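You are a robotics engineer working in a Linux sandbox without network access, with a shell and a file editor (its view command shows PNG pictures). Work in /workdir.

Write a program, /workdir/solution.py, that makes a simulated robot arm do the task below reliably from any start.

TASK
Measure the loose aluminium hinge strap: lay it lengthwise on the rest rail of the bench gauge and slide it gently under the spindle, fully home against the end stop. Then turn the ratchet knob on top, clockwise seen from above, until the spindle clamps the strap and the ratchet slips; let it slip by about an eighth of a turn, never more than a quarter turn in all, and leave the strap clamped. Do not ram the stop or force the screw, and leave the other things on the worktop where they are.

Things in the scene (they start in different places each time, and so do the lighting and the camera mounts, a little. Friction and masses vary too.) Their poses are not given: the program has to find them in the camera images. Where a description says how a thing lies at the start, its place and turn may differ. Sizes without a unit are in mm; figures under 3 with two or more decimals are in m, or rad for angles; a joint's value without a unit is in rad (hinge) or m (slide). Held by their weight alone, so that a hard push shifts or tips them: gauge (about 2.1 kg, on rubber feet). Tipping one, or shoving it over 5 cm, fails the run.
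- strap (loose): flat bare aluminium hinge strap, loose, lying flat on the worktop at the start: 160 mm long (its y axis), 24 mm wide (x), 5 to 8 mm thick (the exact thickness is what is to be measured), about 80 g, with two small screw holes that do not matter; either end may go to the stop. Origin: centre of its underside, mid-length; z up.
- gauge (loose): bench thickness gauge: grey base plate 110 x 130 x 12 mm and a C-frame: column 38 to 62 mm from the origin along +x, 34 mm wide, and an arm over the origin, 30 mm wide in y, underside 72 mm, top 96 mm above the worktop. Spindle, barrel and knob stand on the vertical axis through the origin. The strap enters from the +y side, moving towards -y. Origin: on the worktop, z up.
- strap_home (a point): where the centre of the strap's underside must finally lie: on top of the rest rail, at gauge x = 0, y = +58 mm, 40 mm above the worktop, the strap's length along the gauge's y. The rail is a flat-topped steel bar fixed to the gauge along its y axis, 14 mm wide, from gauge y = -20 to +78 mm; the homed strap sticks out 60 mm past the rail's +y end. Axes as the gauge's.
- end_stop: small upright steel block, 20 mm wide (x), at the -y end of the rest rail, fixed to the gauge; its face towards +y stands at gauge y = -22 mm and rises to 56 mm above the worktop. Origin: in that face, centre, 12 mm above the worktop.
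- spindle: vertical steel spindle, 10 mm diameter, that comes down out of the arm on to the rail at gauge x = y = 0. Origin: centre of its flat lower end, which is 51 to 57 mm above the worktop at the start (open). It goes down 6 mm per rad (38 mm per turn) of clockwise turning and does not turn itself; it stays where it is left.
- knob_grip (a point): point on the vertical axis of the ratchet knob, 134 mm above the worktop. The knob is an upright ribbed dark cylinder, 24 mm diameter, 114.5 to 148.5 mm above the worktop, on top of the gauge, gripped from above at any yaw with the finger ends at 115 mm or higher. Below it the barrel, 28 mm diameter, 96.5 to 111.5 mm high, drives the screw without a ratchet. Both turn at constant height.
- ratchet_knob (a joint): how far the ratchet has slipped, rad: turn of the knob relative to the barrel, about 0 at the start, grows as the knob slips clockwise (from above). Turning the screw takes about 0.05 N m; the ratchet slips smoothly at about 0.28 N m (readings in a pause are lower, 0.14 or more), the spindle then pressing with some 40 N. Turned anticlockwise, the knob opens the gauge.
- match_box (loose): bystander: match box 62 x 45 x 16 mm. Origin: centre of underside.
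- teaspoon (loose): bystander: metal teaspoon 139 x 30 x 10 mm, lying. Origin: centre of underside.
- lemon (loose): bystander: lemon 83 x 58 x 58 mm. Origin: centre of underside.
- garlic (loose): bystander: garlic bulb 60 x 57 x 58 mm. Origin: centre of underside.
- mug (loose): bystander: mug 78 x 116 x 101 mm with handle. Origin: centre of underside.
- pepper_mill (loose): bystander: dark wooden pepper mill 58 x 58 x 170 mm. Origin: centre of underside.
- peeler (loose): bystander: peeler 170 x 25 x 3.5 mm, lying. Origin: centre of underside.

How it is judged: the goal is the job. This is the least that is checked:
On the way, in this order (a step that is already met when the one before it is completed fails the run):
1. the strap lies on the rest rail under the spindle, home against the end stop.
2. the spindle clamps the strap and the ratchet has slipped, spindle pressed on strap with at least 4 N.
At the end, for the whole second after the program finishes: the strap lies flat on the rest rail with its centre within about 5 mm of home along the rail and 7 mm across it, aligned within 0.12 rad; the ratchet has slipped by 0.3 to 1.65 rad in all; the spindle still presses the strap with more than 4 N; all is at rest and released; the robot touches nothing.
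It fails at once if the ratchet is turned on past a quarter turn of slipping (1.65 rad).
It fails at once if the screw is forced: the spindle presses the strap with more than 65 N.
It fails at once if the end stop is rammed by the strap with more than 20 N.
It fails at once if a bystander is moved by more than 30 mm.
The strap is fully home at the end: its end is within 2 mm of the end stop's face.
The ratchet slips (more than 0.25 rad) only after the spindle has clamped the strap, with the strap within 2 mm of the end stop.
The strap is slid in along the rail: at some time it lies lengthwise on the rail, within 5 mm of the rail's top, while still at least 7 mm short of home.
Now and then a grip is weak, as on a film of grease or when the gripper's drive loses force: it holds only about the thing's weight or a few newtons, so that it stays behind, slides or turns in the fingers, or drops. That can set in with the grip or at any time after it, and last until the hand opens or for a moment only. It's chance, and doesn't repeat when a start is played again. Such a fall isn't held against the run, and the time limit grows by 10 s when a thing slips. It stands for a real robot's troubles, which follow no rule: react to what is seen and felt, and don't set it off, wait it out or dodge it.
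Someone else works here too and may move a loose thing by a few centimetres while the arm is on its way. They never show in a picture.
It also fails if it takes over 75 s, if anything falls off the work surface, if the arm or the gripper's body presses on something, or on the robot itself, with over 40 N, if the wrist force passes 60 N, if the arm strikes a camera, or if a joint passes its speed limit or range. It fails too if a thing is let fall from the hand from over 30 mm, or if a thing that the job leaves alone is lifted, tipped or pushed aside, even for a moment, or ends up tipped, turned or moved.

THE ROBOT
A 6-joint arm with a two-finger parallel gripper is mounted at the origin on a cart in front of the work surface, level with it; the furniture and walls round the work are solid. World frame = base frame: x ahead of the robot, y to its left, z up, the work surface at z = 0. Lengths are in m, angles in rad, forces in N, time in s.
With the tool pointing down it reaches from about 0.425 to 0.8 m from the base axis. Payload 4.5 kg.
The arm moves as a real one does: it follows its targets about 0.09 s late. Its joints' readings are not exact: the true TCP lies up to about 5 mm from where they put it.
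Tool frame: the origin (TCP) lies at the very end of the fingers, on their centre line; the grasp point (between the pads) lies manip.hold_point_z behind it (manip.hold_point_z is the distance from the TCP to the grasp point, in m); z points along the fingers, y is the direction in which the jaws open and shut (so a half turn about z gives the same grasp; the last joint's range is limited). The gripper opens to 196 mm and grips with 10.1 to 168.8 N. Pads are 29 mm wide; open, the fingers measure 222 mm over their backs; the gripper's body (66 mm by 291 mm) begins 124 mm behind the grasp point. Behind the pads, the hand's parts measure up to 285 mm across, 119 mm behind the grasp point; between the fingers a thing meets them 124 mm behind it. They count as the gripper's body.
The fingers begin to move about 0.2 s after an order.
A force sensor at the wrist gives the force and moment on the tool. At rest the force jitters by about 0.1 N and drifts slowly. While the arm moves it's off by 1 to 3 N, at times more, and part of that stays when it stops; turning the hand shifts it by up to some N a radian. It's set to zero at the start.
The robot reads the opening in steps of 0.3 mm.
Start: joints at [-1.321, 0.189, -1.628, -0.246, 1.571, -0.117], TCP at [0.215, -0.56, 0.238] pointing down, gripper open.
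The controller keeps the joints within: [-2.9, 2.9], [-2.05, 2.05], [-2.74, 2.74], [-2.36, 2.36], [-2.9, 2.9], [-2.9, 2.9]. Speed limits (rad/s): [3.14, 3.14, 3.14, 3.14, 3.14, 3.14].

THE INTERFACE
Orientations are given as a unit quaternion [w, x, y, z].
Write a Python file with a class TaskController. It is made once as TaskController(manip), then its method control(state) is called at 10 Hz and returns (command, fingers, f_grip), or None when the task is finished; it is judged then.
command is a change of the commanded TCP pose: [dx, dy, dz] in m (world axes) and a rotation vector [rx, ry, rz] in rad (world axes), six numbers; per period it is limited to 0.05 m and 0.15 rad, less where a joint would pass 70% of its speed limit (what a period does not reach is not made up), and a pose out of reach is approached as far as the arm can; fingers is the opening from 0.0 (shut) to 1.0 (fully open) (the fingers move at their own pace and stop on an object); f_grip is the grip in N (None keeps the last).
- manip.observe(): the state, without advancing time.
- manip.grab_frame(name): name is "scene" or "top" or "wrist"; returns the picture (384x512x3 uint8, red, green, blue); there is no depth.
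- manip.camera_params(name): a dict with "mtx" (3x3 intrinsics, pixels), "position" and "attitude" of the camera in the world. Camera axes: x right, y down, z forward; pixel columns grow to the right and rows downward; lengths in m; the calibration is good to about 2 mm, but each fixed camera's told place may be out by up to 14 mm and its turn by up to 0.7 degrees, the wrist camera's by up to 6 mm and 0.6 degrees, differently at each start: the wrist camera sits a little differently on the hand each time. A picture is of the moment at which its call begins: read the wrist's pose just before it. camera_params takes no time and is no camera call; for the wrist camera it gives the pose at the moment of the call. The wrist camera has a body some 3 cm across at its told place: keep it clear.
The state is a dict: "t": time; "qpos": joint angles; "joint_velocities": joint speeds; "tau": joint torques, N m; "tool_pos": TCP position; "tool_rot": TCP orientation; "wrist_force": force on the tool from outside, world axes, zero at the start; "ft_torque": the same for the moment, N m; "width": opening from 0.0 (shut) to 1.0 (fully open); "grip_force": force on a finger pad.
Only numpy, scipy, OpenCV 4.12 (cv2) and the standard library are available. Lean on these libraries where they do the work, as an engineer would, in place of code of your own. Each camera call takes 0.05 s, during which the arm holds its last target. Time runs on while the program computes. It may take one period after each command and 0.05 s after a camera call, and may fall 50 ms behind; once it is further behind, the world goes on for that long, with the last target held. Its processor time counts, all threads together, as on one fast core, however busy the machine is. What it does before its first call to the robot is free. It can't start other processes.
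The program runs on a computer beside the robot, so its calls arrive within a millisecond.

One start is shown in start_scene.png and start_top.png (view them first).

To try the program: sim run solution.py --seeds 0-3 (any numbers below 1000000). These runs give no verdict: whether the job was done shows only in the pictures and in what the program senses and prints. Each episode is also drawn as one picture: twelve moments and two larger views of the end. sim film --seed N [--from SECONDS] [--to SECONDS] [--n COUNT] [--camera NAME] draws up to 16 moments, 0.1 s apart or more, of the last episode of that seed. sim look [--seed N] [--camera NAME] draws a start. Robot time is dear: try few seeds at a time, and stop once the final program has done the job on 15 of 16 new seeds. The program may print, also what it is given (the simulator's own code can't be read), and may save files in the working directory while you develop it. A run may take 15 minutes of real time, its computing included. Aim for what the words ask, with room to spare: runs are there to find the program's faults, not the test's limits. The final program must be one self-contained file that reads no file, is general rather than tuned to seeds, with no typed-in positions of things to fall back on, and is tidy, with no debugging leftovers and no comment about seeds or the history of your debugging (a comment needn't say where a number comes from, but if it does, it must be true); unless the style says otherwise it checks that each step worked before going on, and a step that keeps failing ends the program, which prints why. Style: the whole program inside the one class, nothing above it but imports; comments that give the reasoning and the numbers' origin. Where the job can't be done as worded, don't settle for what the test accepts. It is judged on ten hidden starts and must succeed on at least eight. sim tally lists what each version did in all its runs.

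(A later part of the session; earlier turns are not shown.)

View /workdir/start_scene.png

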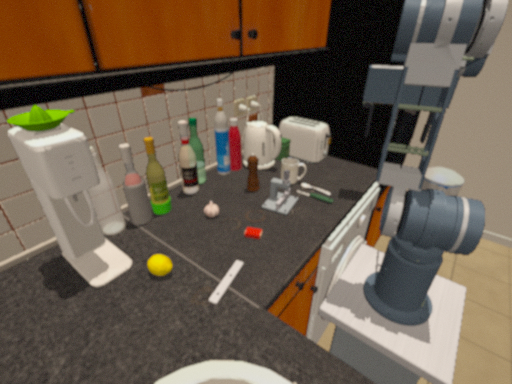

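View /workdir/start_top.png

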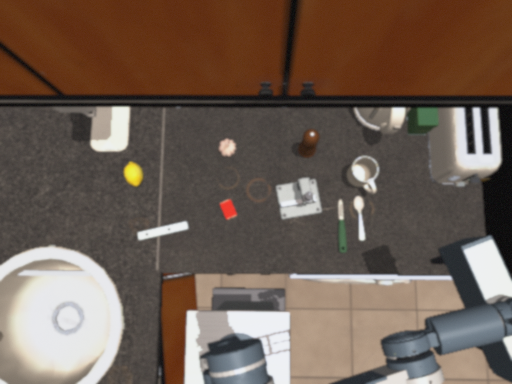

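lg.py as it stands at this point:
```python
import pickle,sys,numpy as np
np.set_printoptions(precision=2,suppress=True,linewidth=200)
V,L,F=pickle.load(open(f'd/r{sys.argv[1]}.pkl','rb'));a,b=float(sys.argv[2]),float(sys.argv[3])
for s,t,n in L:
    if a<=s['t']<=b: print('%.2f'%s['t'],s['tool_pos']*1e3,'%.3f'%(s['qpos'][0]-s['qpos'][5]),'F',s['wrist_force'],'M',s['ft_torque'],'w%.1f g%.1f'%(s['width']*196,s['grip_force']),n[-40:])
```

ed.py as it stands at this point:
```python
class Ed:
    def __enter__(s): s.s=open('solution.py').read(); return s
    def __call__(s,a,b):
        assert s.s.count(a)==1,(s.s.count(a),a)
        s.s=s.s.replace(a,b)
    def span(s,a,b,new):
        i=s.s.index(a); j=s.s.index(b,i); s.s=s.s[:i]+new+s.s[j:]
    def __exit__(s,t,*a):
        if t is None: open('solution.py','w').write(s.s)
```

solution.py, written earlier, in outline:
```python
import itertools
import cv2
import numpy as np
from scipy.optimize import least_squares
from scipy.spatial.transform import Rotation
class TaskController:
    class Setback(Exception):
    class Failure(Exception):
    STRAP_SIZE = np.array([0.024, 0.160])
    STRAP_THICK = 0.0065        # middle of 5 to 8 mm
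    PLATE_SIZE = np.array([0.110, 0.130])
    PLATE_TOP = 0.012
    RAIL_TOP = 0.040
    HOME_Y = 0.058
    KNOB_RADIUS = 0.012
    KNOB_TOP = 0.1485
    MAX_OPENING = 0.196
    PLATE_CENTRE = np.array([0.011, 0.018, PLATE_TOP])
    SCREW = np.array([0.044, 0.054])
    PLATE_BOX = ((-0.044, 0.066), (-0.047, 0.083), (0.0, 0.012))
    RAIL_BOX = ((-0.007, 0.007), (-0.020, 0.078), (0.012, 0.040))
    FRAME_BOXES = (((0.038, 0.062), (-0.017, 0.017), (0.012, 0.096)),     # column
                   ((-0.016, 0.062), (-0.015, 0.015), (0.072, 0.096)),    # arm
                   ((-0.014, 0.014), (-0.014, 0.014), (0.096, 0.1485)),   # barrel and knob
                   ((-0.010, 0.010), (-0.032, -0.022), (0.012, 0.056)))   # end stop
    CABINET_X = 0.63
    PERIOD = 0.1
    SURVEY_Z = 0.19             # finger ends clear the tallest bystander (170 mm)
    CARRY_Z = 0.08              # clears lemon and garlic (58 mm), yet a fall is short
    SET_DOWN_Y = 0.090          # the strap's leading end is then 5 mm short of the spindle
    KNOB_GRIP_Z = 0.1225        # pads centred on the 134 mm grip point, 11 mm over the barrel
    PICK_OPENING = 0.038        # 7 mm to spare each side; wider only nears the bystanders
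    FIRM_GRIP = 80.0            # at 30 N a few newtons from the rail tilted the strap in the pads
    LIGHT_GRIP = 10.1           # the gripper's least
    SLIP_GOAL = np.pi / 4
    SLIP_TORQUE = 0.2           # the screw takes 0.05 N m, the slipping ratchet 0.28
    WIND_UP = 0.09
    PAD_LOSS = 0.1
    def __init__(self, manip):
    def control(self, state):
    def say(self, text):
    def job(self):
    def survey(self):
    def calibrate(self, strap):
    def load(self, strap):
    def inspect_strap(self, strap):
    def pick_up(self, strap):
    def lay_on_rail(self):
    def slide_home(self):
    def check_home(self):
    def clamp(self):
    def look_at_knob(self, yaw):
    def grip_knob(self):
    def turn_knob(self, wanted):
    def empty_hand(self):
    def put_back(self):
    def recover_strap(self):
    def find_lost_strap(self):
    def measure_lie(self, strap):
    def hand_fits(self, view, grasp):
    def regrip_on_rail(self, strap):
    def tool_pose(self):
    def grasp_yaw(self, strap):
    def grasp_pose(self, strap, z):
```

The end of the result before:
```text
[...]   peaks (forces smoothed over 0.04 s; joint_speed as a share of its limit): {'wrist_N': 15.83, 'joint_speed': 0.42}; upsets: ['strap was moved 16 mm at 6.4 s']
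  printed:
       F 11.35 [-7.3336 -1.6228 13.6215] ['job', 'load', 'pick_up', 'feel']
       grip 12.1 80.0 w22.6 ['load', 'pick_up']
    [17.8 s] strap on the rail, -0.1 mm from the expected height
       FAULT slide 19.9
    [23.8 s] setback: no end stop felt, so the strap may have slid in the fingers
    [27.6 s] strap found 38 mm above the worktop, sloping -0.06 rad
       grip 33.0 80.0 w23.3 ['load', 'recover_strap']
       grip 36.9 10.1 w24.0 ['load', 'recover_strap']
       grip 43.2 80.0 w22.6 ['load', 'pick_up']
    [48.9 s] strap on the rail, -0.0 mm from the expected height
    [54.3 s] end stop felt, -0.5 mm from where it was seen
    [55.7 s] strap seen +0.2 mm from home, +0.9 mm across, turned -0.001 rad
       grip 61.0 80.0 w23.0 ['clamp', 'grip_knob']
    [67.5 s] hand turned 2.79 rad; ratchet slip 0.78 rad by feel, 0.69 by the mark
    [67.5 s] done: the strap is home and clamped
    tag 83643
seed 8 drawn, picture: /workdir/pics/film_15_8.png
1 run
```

```bash
cd /workdir; python3 lg.py 89190 18.6 24.2 | awk 'NR%2'; python3 lg.py 89190 32.8 35.5|awk 'NR%2'
```

View /workdir/pics/film_13_5.png

```text
18.63 [480.76 -80.65  39.83] -1.642 F [-0.55  0.06  1.59] M [-0.    0.14  0.  ] w22.6 g80.0 load/slide_home/feel/tare/wait
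18.83 [480.65 -80.62  39.76] -1.642 F [ 0.91 -0.16  4.11] M [-0.14 -0.27  0.02] w22.6 g80.0 load/slide_home/feel
19.03 [480.4  -81.02  39.74] -1.642 F [-0.1   1.53  4.67] M [ 0.23 -0.02  0.01] w22.6 g80.0 load/slide_home/feel
19.23 [479.79 -83.17  39.56] -1.642 F [-0.23  0.35 -0.43] M [ 0.02 -0.01 -0.01] w24.0 g6.3 load/slide_home/feel
19.43 [479.9  -85.47  39.9 ] -1.642 F [ 0.4  -0.05 -0.17] M [ 0.    0.   -0.01] w22.6 g80.0 load/slide_home/feel
19.63 [480.03 -87.73  40.25] -1.642 F [ 0.11  0.25 -0.42] M [-0.01 -0.   -0.  ] w22.6 g80.0 load/slide_home/feel
19.83 [480.02 -89.78  40.38] -1.642 F [ 0.1  -0.06 -0.47] M [ 0.01  0.02 -0.  ] w22.6 g80.0 load/slide_home/feel
20.03 [479.9  -91.79  40.27] -1.642 F [0.01 0.71 1.3 ] M [ 0.12  0.02 -0.01] w22.6 g80.0 load/slide_home/feel
20.23 [479.89 -93.8   40.33] -1.642 F [-0.04  1.36  3.16] M [ 0.32  0.01 -0.01] w22.6 g80.0 load/slide_home/feel
20.43 [479.89 -95.81  40.43] -1.642 F [-0.19  2.21  5.64] M [0.54 0.   0.01] w22.6 g80.0 load/slide_home/feel
20.63 [479.9  -97.83  40.58] -1.642 F [-0.27  2.12  6.95] M [0.66 0.01 0.01] w22.6 g80.0 load/slide_home/feel
20.83 [479.91 -99.85  40.71] -1.642 F [-0.03  2.54  7.98] M [0.77 0.   0.  ] w22.6 g80.0 load/slide_home/feel
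21.03 [ 479.91 -101.87   40.84] -1.642 F [-0.32  2.38  8.17] M [ 0.86 -0.    0.01] w22.6 g80.0 load/slide_home/feel
21.23 [ 479.94 -103.8    40.98] -1.642 F [0.03 3.18 9.16] M [ 0.96 -0.01 -0.01] w22.6 g80.0 load/slide_home/feel
21.43 [ 479.94 -105.75   41.09] -1.642 F [-0.06  3.47 10.27] M [ 1.07 -0.    0.01] w22.6 g80.0 load/slide_home/feel
21.63 [ 479.93 -107.72   41.17] -1.642 F [ 0.16  3.56 11.  ] M [ 1.16 -0.01 -0.01] w22.6 g80.0 load/slide_home/feel
21.83 [ 479.94 -109.42   41.3 ] -1.642 F [ 0.3   3.19 11.42] M [ 1.08 -0.01  0.  ] w22.6 g80.0 load/slide_home/feel
22.03 [ 479.91 -109.52   41.28] -1.642 F [ 0.22  3.57 11.28] M [ 1.19 -0.03 -0.01] w22.6 g80.0 load/slide_home/feel/tare/wait
22.23 [ 479.91 -109.6    41.29] -1.642 F [-0.09  3.47 11.25] M [ 1.12 -0.02 -0.  ] w22.6 g80.0 load/slide_home/feel
22.43 [ 479.91 -110.21   41.33] -1.642 F [-0.15  2.65 11.38] M [0.94 0.03 0.01] w22.6 g80.0 load/slide_home/feel
22.63 [ 479.9  -110.85   41.36] -1.642 F [-0.26  3.21 11.12] M [ 1.   -0.03 -0.01] w22.6 g80.0 load/slide_home/feel
22.83 [ 479.89 -111.48   41.4 ] -1.642 F [ 0.08  3.37 11.16] M [ 1.03 -0.02  0.  ] w22.6 g80.0 load/slide_home/feel
23.03 [ 479.88 -112.07   41.42] -1.642 F [-0.23  2.66 11.78] M [0.98 0.   0.  ] w22.6 g80.0 load/slide_home/feel
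23.23 [ 479.84 -112.67   41.42] -1.642 F [ 0.12  2.93 11.93] M [ 1.07 -0.01  0.01] w22.6 g80.0 load/slide_home/feel
23.43 [ 479.85 -112.89   41.4 ] -1.642 F [-1.05  5.02 13.53] M [1.67 0.23 0.  ] w22.6 g80.0 load/slide_home/feel
23.63 [ 479.89 -112.95   41.35] -1.642 F [-1.85  7.1  15.17] M [2.26 0.51 0.01] w22.6 g80.0 load/slide_home/feel
23.83 [ 479.88 -112.91   41.35] -1.642 F [-1.65  3.94 14.2 ] M [1.39 0.42 0.  ] w22.6 g80.0 load/slide_home/release/wait
24.03 [ 478.57 -113.54   40.39] -1.642 F [ 0.15  0.23 -0.01] M [-0.01  0.03  0.01] w36.4 g0.0 load/slide_home/release/wait
32.88 [ 473.9  -170.09  121.04] -0.038 F [-1.95  1.65  1.65] M [0.14 0.43 0.03] w23.0 g80.0 clamp/turn_knob
33.08 [ 473.87 -170.06  121.03] -0.157 F [-1.2   1.15  2.44] M [0.18 0.5  0.12] w23.0 g80.0 clamp/turn_knob
33.28 [ 473.84 -170.04  121.03] -0.277 F [-2.12  1.04  2.44] M [0.18 0.5  0.28] w23.0 g80.0 clamp/turn_knob
33.48 [ 473.63 -169.88  120.89] -0.397 F [-2.34  3.96  2.23] M [0.9  0.53 0.27] w23.6 g10.1 clamp/turn_knob
33.68 [ 473.57 -169.75  120.9 ] -0.517 F [-1.93  2.95  1.03] M [0.72 0.26 0.28] w23.6 g10.1 clamp/turn_knob
33.88 [ 473.57 -169.68  120.92] -0.637 F [-0.28  1.98  0.82] M [0.55 0.17 0.29] w23.6 g10.1 clamp/turn_knob
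34.08 [ 473.55 -169.59  120.88] -0.757 F [-0.12  2.49  0.26] M [0.5  0.05 0.28] w23.6 g10.1 clamp/turn_knob
34.28 [ 473.57 -169.49  120.9 ] -0.877 F [ 0.56  2.25 -1.07] M [ 0.5  -0.02  0.28] w23.6 g10.1 clamp/turn_knob
34.48 [ 473.59 -169.39  120.92] -0.997 F [ 0.04  2.53 -0.51] M [ 0.5  -0.11  0.28] w23.6 g10.1 clamp/turn_knob
34.68 [ 473.59 -169.28  120.89] -1.107 F [ 0.78  3.14 -0.54] M [ 0.58 -0.17  0.27] w23.6 g10.1 clamp/turn_knob/wait
34.88 [ 473.46 -169.09  120.96] -1.132 F [ 2.07  2.06 -4.75] M [ 0.43 -0.69  0.23] w23.6 g10.1 clamp/release/wait
35.08 [ 473.3  -169.04  121.06] -1.133 F [ 3.56 -0.15 -9.65] M [-0.08 -1.12  0.23] w23.0 g80.0 clamp/release/wait
35.28 [ 473.39 -169.3   121.73] -1.133 F [-0.6   0.25 -0.1 ] M [-0.    0.01  0.  ] w48.2 g0.0 clamp/move_to_height/move
35.48 [ 473.19 -169.19  132.77] -1.133 F [ 0.35 -0.08 -1.47] M [0.   0.03 0.  ] w49.9 g0.0 clamp/move_to_height/move
```

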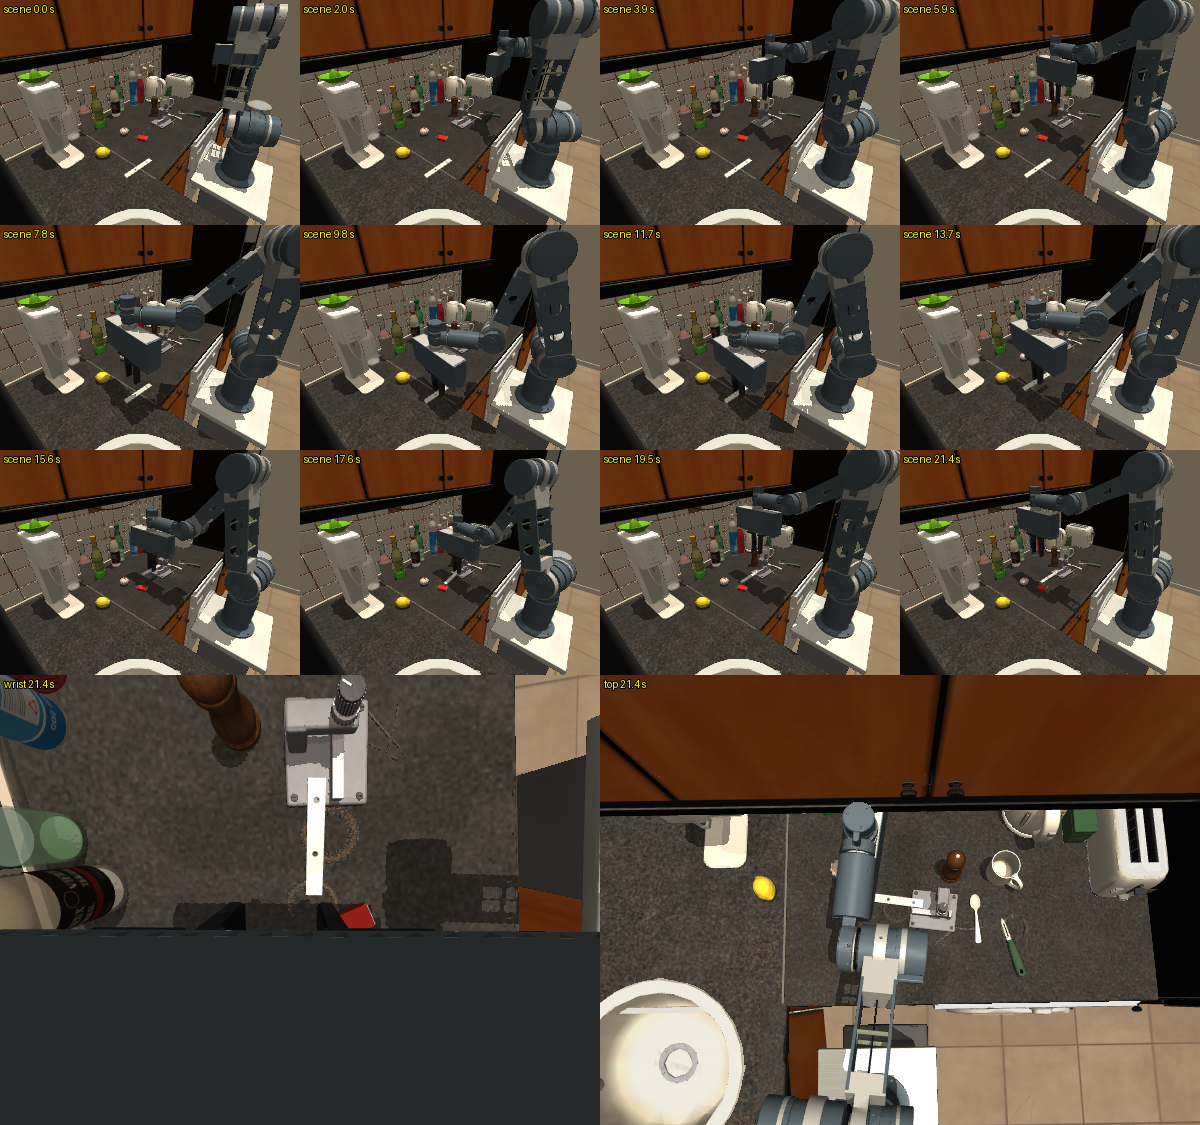

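```bash
cd /workdir; python3 - <<'E'
from ed import Ed
with Ed() as r:
    r('''    CABINET_X = 0.63
''','''    CABINET_X = 0.63
    HIGH_X = CABINET_X - 0.07   # furthest for a raised TCP: the wrist's radius, 35 mm, twice over
''')
    r('''        self.free_spot = None ''','''        self.mill = None
        self.free_spot = None ''')
    r('''        return np.r_[strap[:2], 0.0, strap[3]]
''','''        self.mill = self.find_mill(view)
        return np.r_[strap[:2], 0.0, strap[3]]
''')
    r('''                return strap + shift * (np.linalg.norm(shift) < 0.025)
''','''                shift *= np.linalg.norm(shift) < 0.025
                if self.mill is not None:
                    self.mill += shift[:2]
                return strap + shift
''')
    r('''        return {"grey": grey, "vivid": image.max(axis=2) > 2 * grey + 20,
                "mtx": told''','''        return {"image": image, "grey": grey, "mtx": told''')
    r('''        return not view["vivid"][rows, cols].any()
''','''        colours = view["image"][rows, cols]
        return not (colours.max(axis=1) > 2 * colours.min(axis=1) + 20).any()
''')
    r('''        frame = self.gauge * [1, 1, 0, 1]
''','''        if self.mill is not None and body[0, 2] < 0.17 and np.linalg.norm(body[:, :2] - self.mill, axis=1).min() < 0.035:
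            return False
        frame = self.gauge * [1, 1, 0, 1]
''')
    r('''    def match(self''','''    def find_mill(self, view):
        """Where the pepper mill stands, or None. It alone is tall enough to meet the gripper's body."""
        red, green, blue = cv2.split(cv2.GaussianBlur(view["image"], (0, 0), 1.0))
        brown = (red > 1.35 * green) & (green > 1.15 * blue) & (red > blue + 12) & (red < 170)
        _, _, stats, centres = cv2.connectedComponentsWithStats(brown.astype(np.uint8))
        for area, centre in sorted(zip(stats[:, cv2.CC_STAT_AREA], centres), key=lambda blob: -blob[0]):
            ray = view["axes"] @ np.linalg.solve(view["mtx"], np.r_[centre, 1])
            # The blob's centre is at about half the mill's 170 mm; it covers some 400 pixels.
            spot = (view["eye"] + ray * (0.085 - view["eye"][2]) / ray[2])[:2]
            if 120 < area < 800 and spot[0] > 0.35:
                return spot
        return None

    def match(self''')
    r('''        yield from self.move(np.r_[spot, z, yaw])''','''        yield from self.move(np.r_[min(spot[0], self.HIGH_X), spot[1], z, yaw])''')
    r('''        views = []
        for side in (-0.04, 0.04):
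            yield from self.view_from(self.place(strap, [side, 0, 0]), self.SURVEY_Z''','''        middle = np.r_[min(strap[0], self.HIGH_X - 0.05), strap[1:]]
        views = []
        for side in (-0.04, 0.04):
            yield from self.view_from(self.place(middle, [side, 0, 0]), self.SURVEY_Z''')
    r('''        yield from self.move(np.r_[grasp[:2], self.SURVEY_Z, grasp[3]], settle=False)
        yield from self.move_to_height(self.table_z + grasp[2] + 0.02, speed=0.2)
''','''        yield from self.view_from(grasp[:3], self.SURVEY_Z, grasp[3], ahead=0.0)
        yield from self.move(np.r_[grasp[:2], self.CARRY_Z + 0.01, grasp[3]], speed=0.2, settle=False)
        yield from self.move_to_height(self.table_z + grasp[2] + 0.02, speed=0.2)
''')
    r('''        level = abs(pitch) < 0.05
        if level and abs(height - self.RAIL_TOP) < 0.006 and abs(across) < 0.008 and abs(self.wrap(turn, np.pi)) < 0.2:
            return strap
''','''        # On the gauge only its outer end is seen well: up in the air, or down on the worktop.
        outer = height + np.sign(np.cos(turn)) * np.sin(pitch) * self.STRAP_SIZE[1] / 2
        if abs(outer - self.RAIL_TOP) < 0.008 and abs(across) < 0.008 and abs(self.wrap(turn, np.pi)) < 0.2:
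            return strap
''')
    r("if level and height < 0.004 and along == 0:","if abs(pitch) < 0.04 and height < 0.004 and along == 0:")
    r('''        # The two idle periods at the end let the lagging arm arrive.
        for length in [step] * int(round(distance / step)) + [0.0, 0.0]:
            yield self.advance(np.r_[length * direction, 0])
            if (rest - self.state["wrist_force"]) @ direction > force:
''','''        push = np.zeros(3)
        # The two idle periods at the end let the lagging arm arrive.
        for length in [step] * int(round(distance / step)) + [0.0, 0.0]:
            # Going sideways, the hand rides up if a tilted strap wedges on the rail.
            ride = 4e-5 * np.clip(push[2] - 1.5, 0, 5) * (direction[2] == 0)
            yield self.advance(np.r_[length * direction + [0, 0, ride], 0])
            push = self.state["wrist_force"] - rest
            if -push @ direction > force:
''')
    r("body[0, 2] < 0.17","body[0, 2] < 0.17")
E
cat > t5.py <<'E'
import cv2,numpy as np,pickle
from solution import *
np.set_printoptions(precision=3,suppress=True,linewidth=200)
P,L=pickle.load(open('d/p1.pkl','rb'))
class M:
    def observe(s): return P[0][2]
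    def camera_params(s,n): return P[0][1]
    def grab_frame(s,n): return s.im
m=M();o=[]
for s in range(1,101):
    m.im=cv2.imread(f'tops/{s}.png')[...,::-1];T=TaskController(m);st=T.survey()
    if T.mill is None: print(s,'no mill');continue
    rel=T.relative(T.gauge,np.r_[T.mill,0,0])[:2]
    # clearance of the carried strap / fingers from the mill, and of the body at pick-up from mill and knob
    a=T.grasp_pose(st,0);b=T.rail_pose(.14,0);c=T.rail_pose(.058,0);d=9
    for p in list(np.linspace(a,b,30))+list(np.linspace(b,c,10)):
        q=np.abs(T.relative(p,np.r_[T.mill,0,0])[:2]);d=min(d,np.linalg.norm(np.maximum(q-[.08,.012],0))-.029,np.linalg.norm(np.maximum(q-[.015,.035],0))-.029)
    bd=lambda p,w,r:np.linalg.norm(np.maximum(np.abs(T.relative(p,np.r_[w,0,0])[:2])-[.033,.1455],0))-r
    o.append([s,*T.gauge[[0,1,3]],*T.mill,*rel,d,bd(a,T.mill,.029),bd(a,T.gauge[:2],.014),min(bd(p,T.mill,0) for p in np.linspace(T.rail_pose(.09,0),c,5)),np.hypot(*c[:2]),np.hypot(*st[:2])])
o=np.array(o);print(o.min(0),o.max(0),sep='\n')
for k in (8,9,10,11): print(o[np.argsort(o[:,k])[:4]],'\n')
E
python3 t5.py
```

```text
54 no mill
71 no mill
[ 1.     0.353 -0.28  -0.286  0.486 -0.301 -0.045 -0.215 -0.029  0.108  0.036  0.     0.373  0.377]
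[100.      0.538   0.037   0.286   0.672  -0.078   0.256   0.172   0.245   0.534   0.459   0.241   0.56    0.603]
[[67.     0.506 -0.28  -0.143  0.486 -0.103 -0.045  0.172 -0.029  0.151  0.319  0.049  0.56   0.447]
 [48.     0.508 -0.241  0.143  0.549 -0.078  0.063  0.156 -0.001  0.108  0.288  0.033  0.533  0.422]
 [ 3.     0.525 -0.254  0.071  0.601 -0.106  0.086  0.142  0.022  0.153  0.265  0.019  0.557  0.517]
 [61.     0.493 -0.216  0.143  0.591 -0.087  0.116  0.114  0.042  0.215  0.357  0.     0.51   0.508]] 

[[48.     0.508 -0.241  0.143  0.549 -0.078  0.063  0.156 -0.001  0.108  0.288  0.033  0.533  0.422]
 [73.     0.482 -0.212  0.286  0.582 -0.079  0.134  0.099  0.07   0.114  0.272  0.     0.491  0.476]
 [29.     0.36  -0.135 -0.143  0.559 -0.184  0.204 -0.021  0.116  0.118  0.064  0.074  0.377  0.509]
 [67.     0.506 -0.28  -0.143  0.486 -0.103 -0.045  0.172 -0.029  0.151  0.319  0.049  0.56   0.447]] 

[[ 87.      0.534  -0.021   0.      0.581  -0.172   0.047  -0.151   0.104   0.161   0.036   0.176   0.535   0.458]
 [ 15.      0.437  -0.06   -0.286   0.636  -0.269   0.25   -0.144   0.239   0.252   0.057   0.199   0.453   0.483]
 [ 29.      0.36   -0.135  -0.143   0.559  -0.184   0.204  -0.021   0.116   0.118   0.064   0.074   0.377   0.509]
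 [100.      0.39   -0.037  -0.286   0.607  -0.196   0.253  -0.092   0.222   0.239   0.097   0.159   0.407   0.539]] 

[[51.     0.477 -0.238 -0.214  0.612 -0.176  0.119  0.089  0.055  0.438  0.45   0.     0.522  0.55 ]
 [61.     0.493 -0.216  0.143  0.591 -0.087  0.116  0.114  0.042  0.215  0.357  0.     0.51   0.508]
 [38.     0.493 -0.265  0.071  0.609 -0.158  0.123  0.099  0.059  0.228  0.247  0.     0.531  0.425]
 [73.     0.482 -0.212  0.286  0.582 -0.079  0.134  0.099  0.07   0.114  0.272  0.     0.491  0.476]]
```

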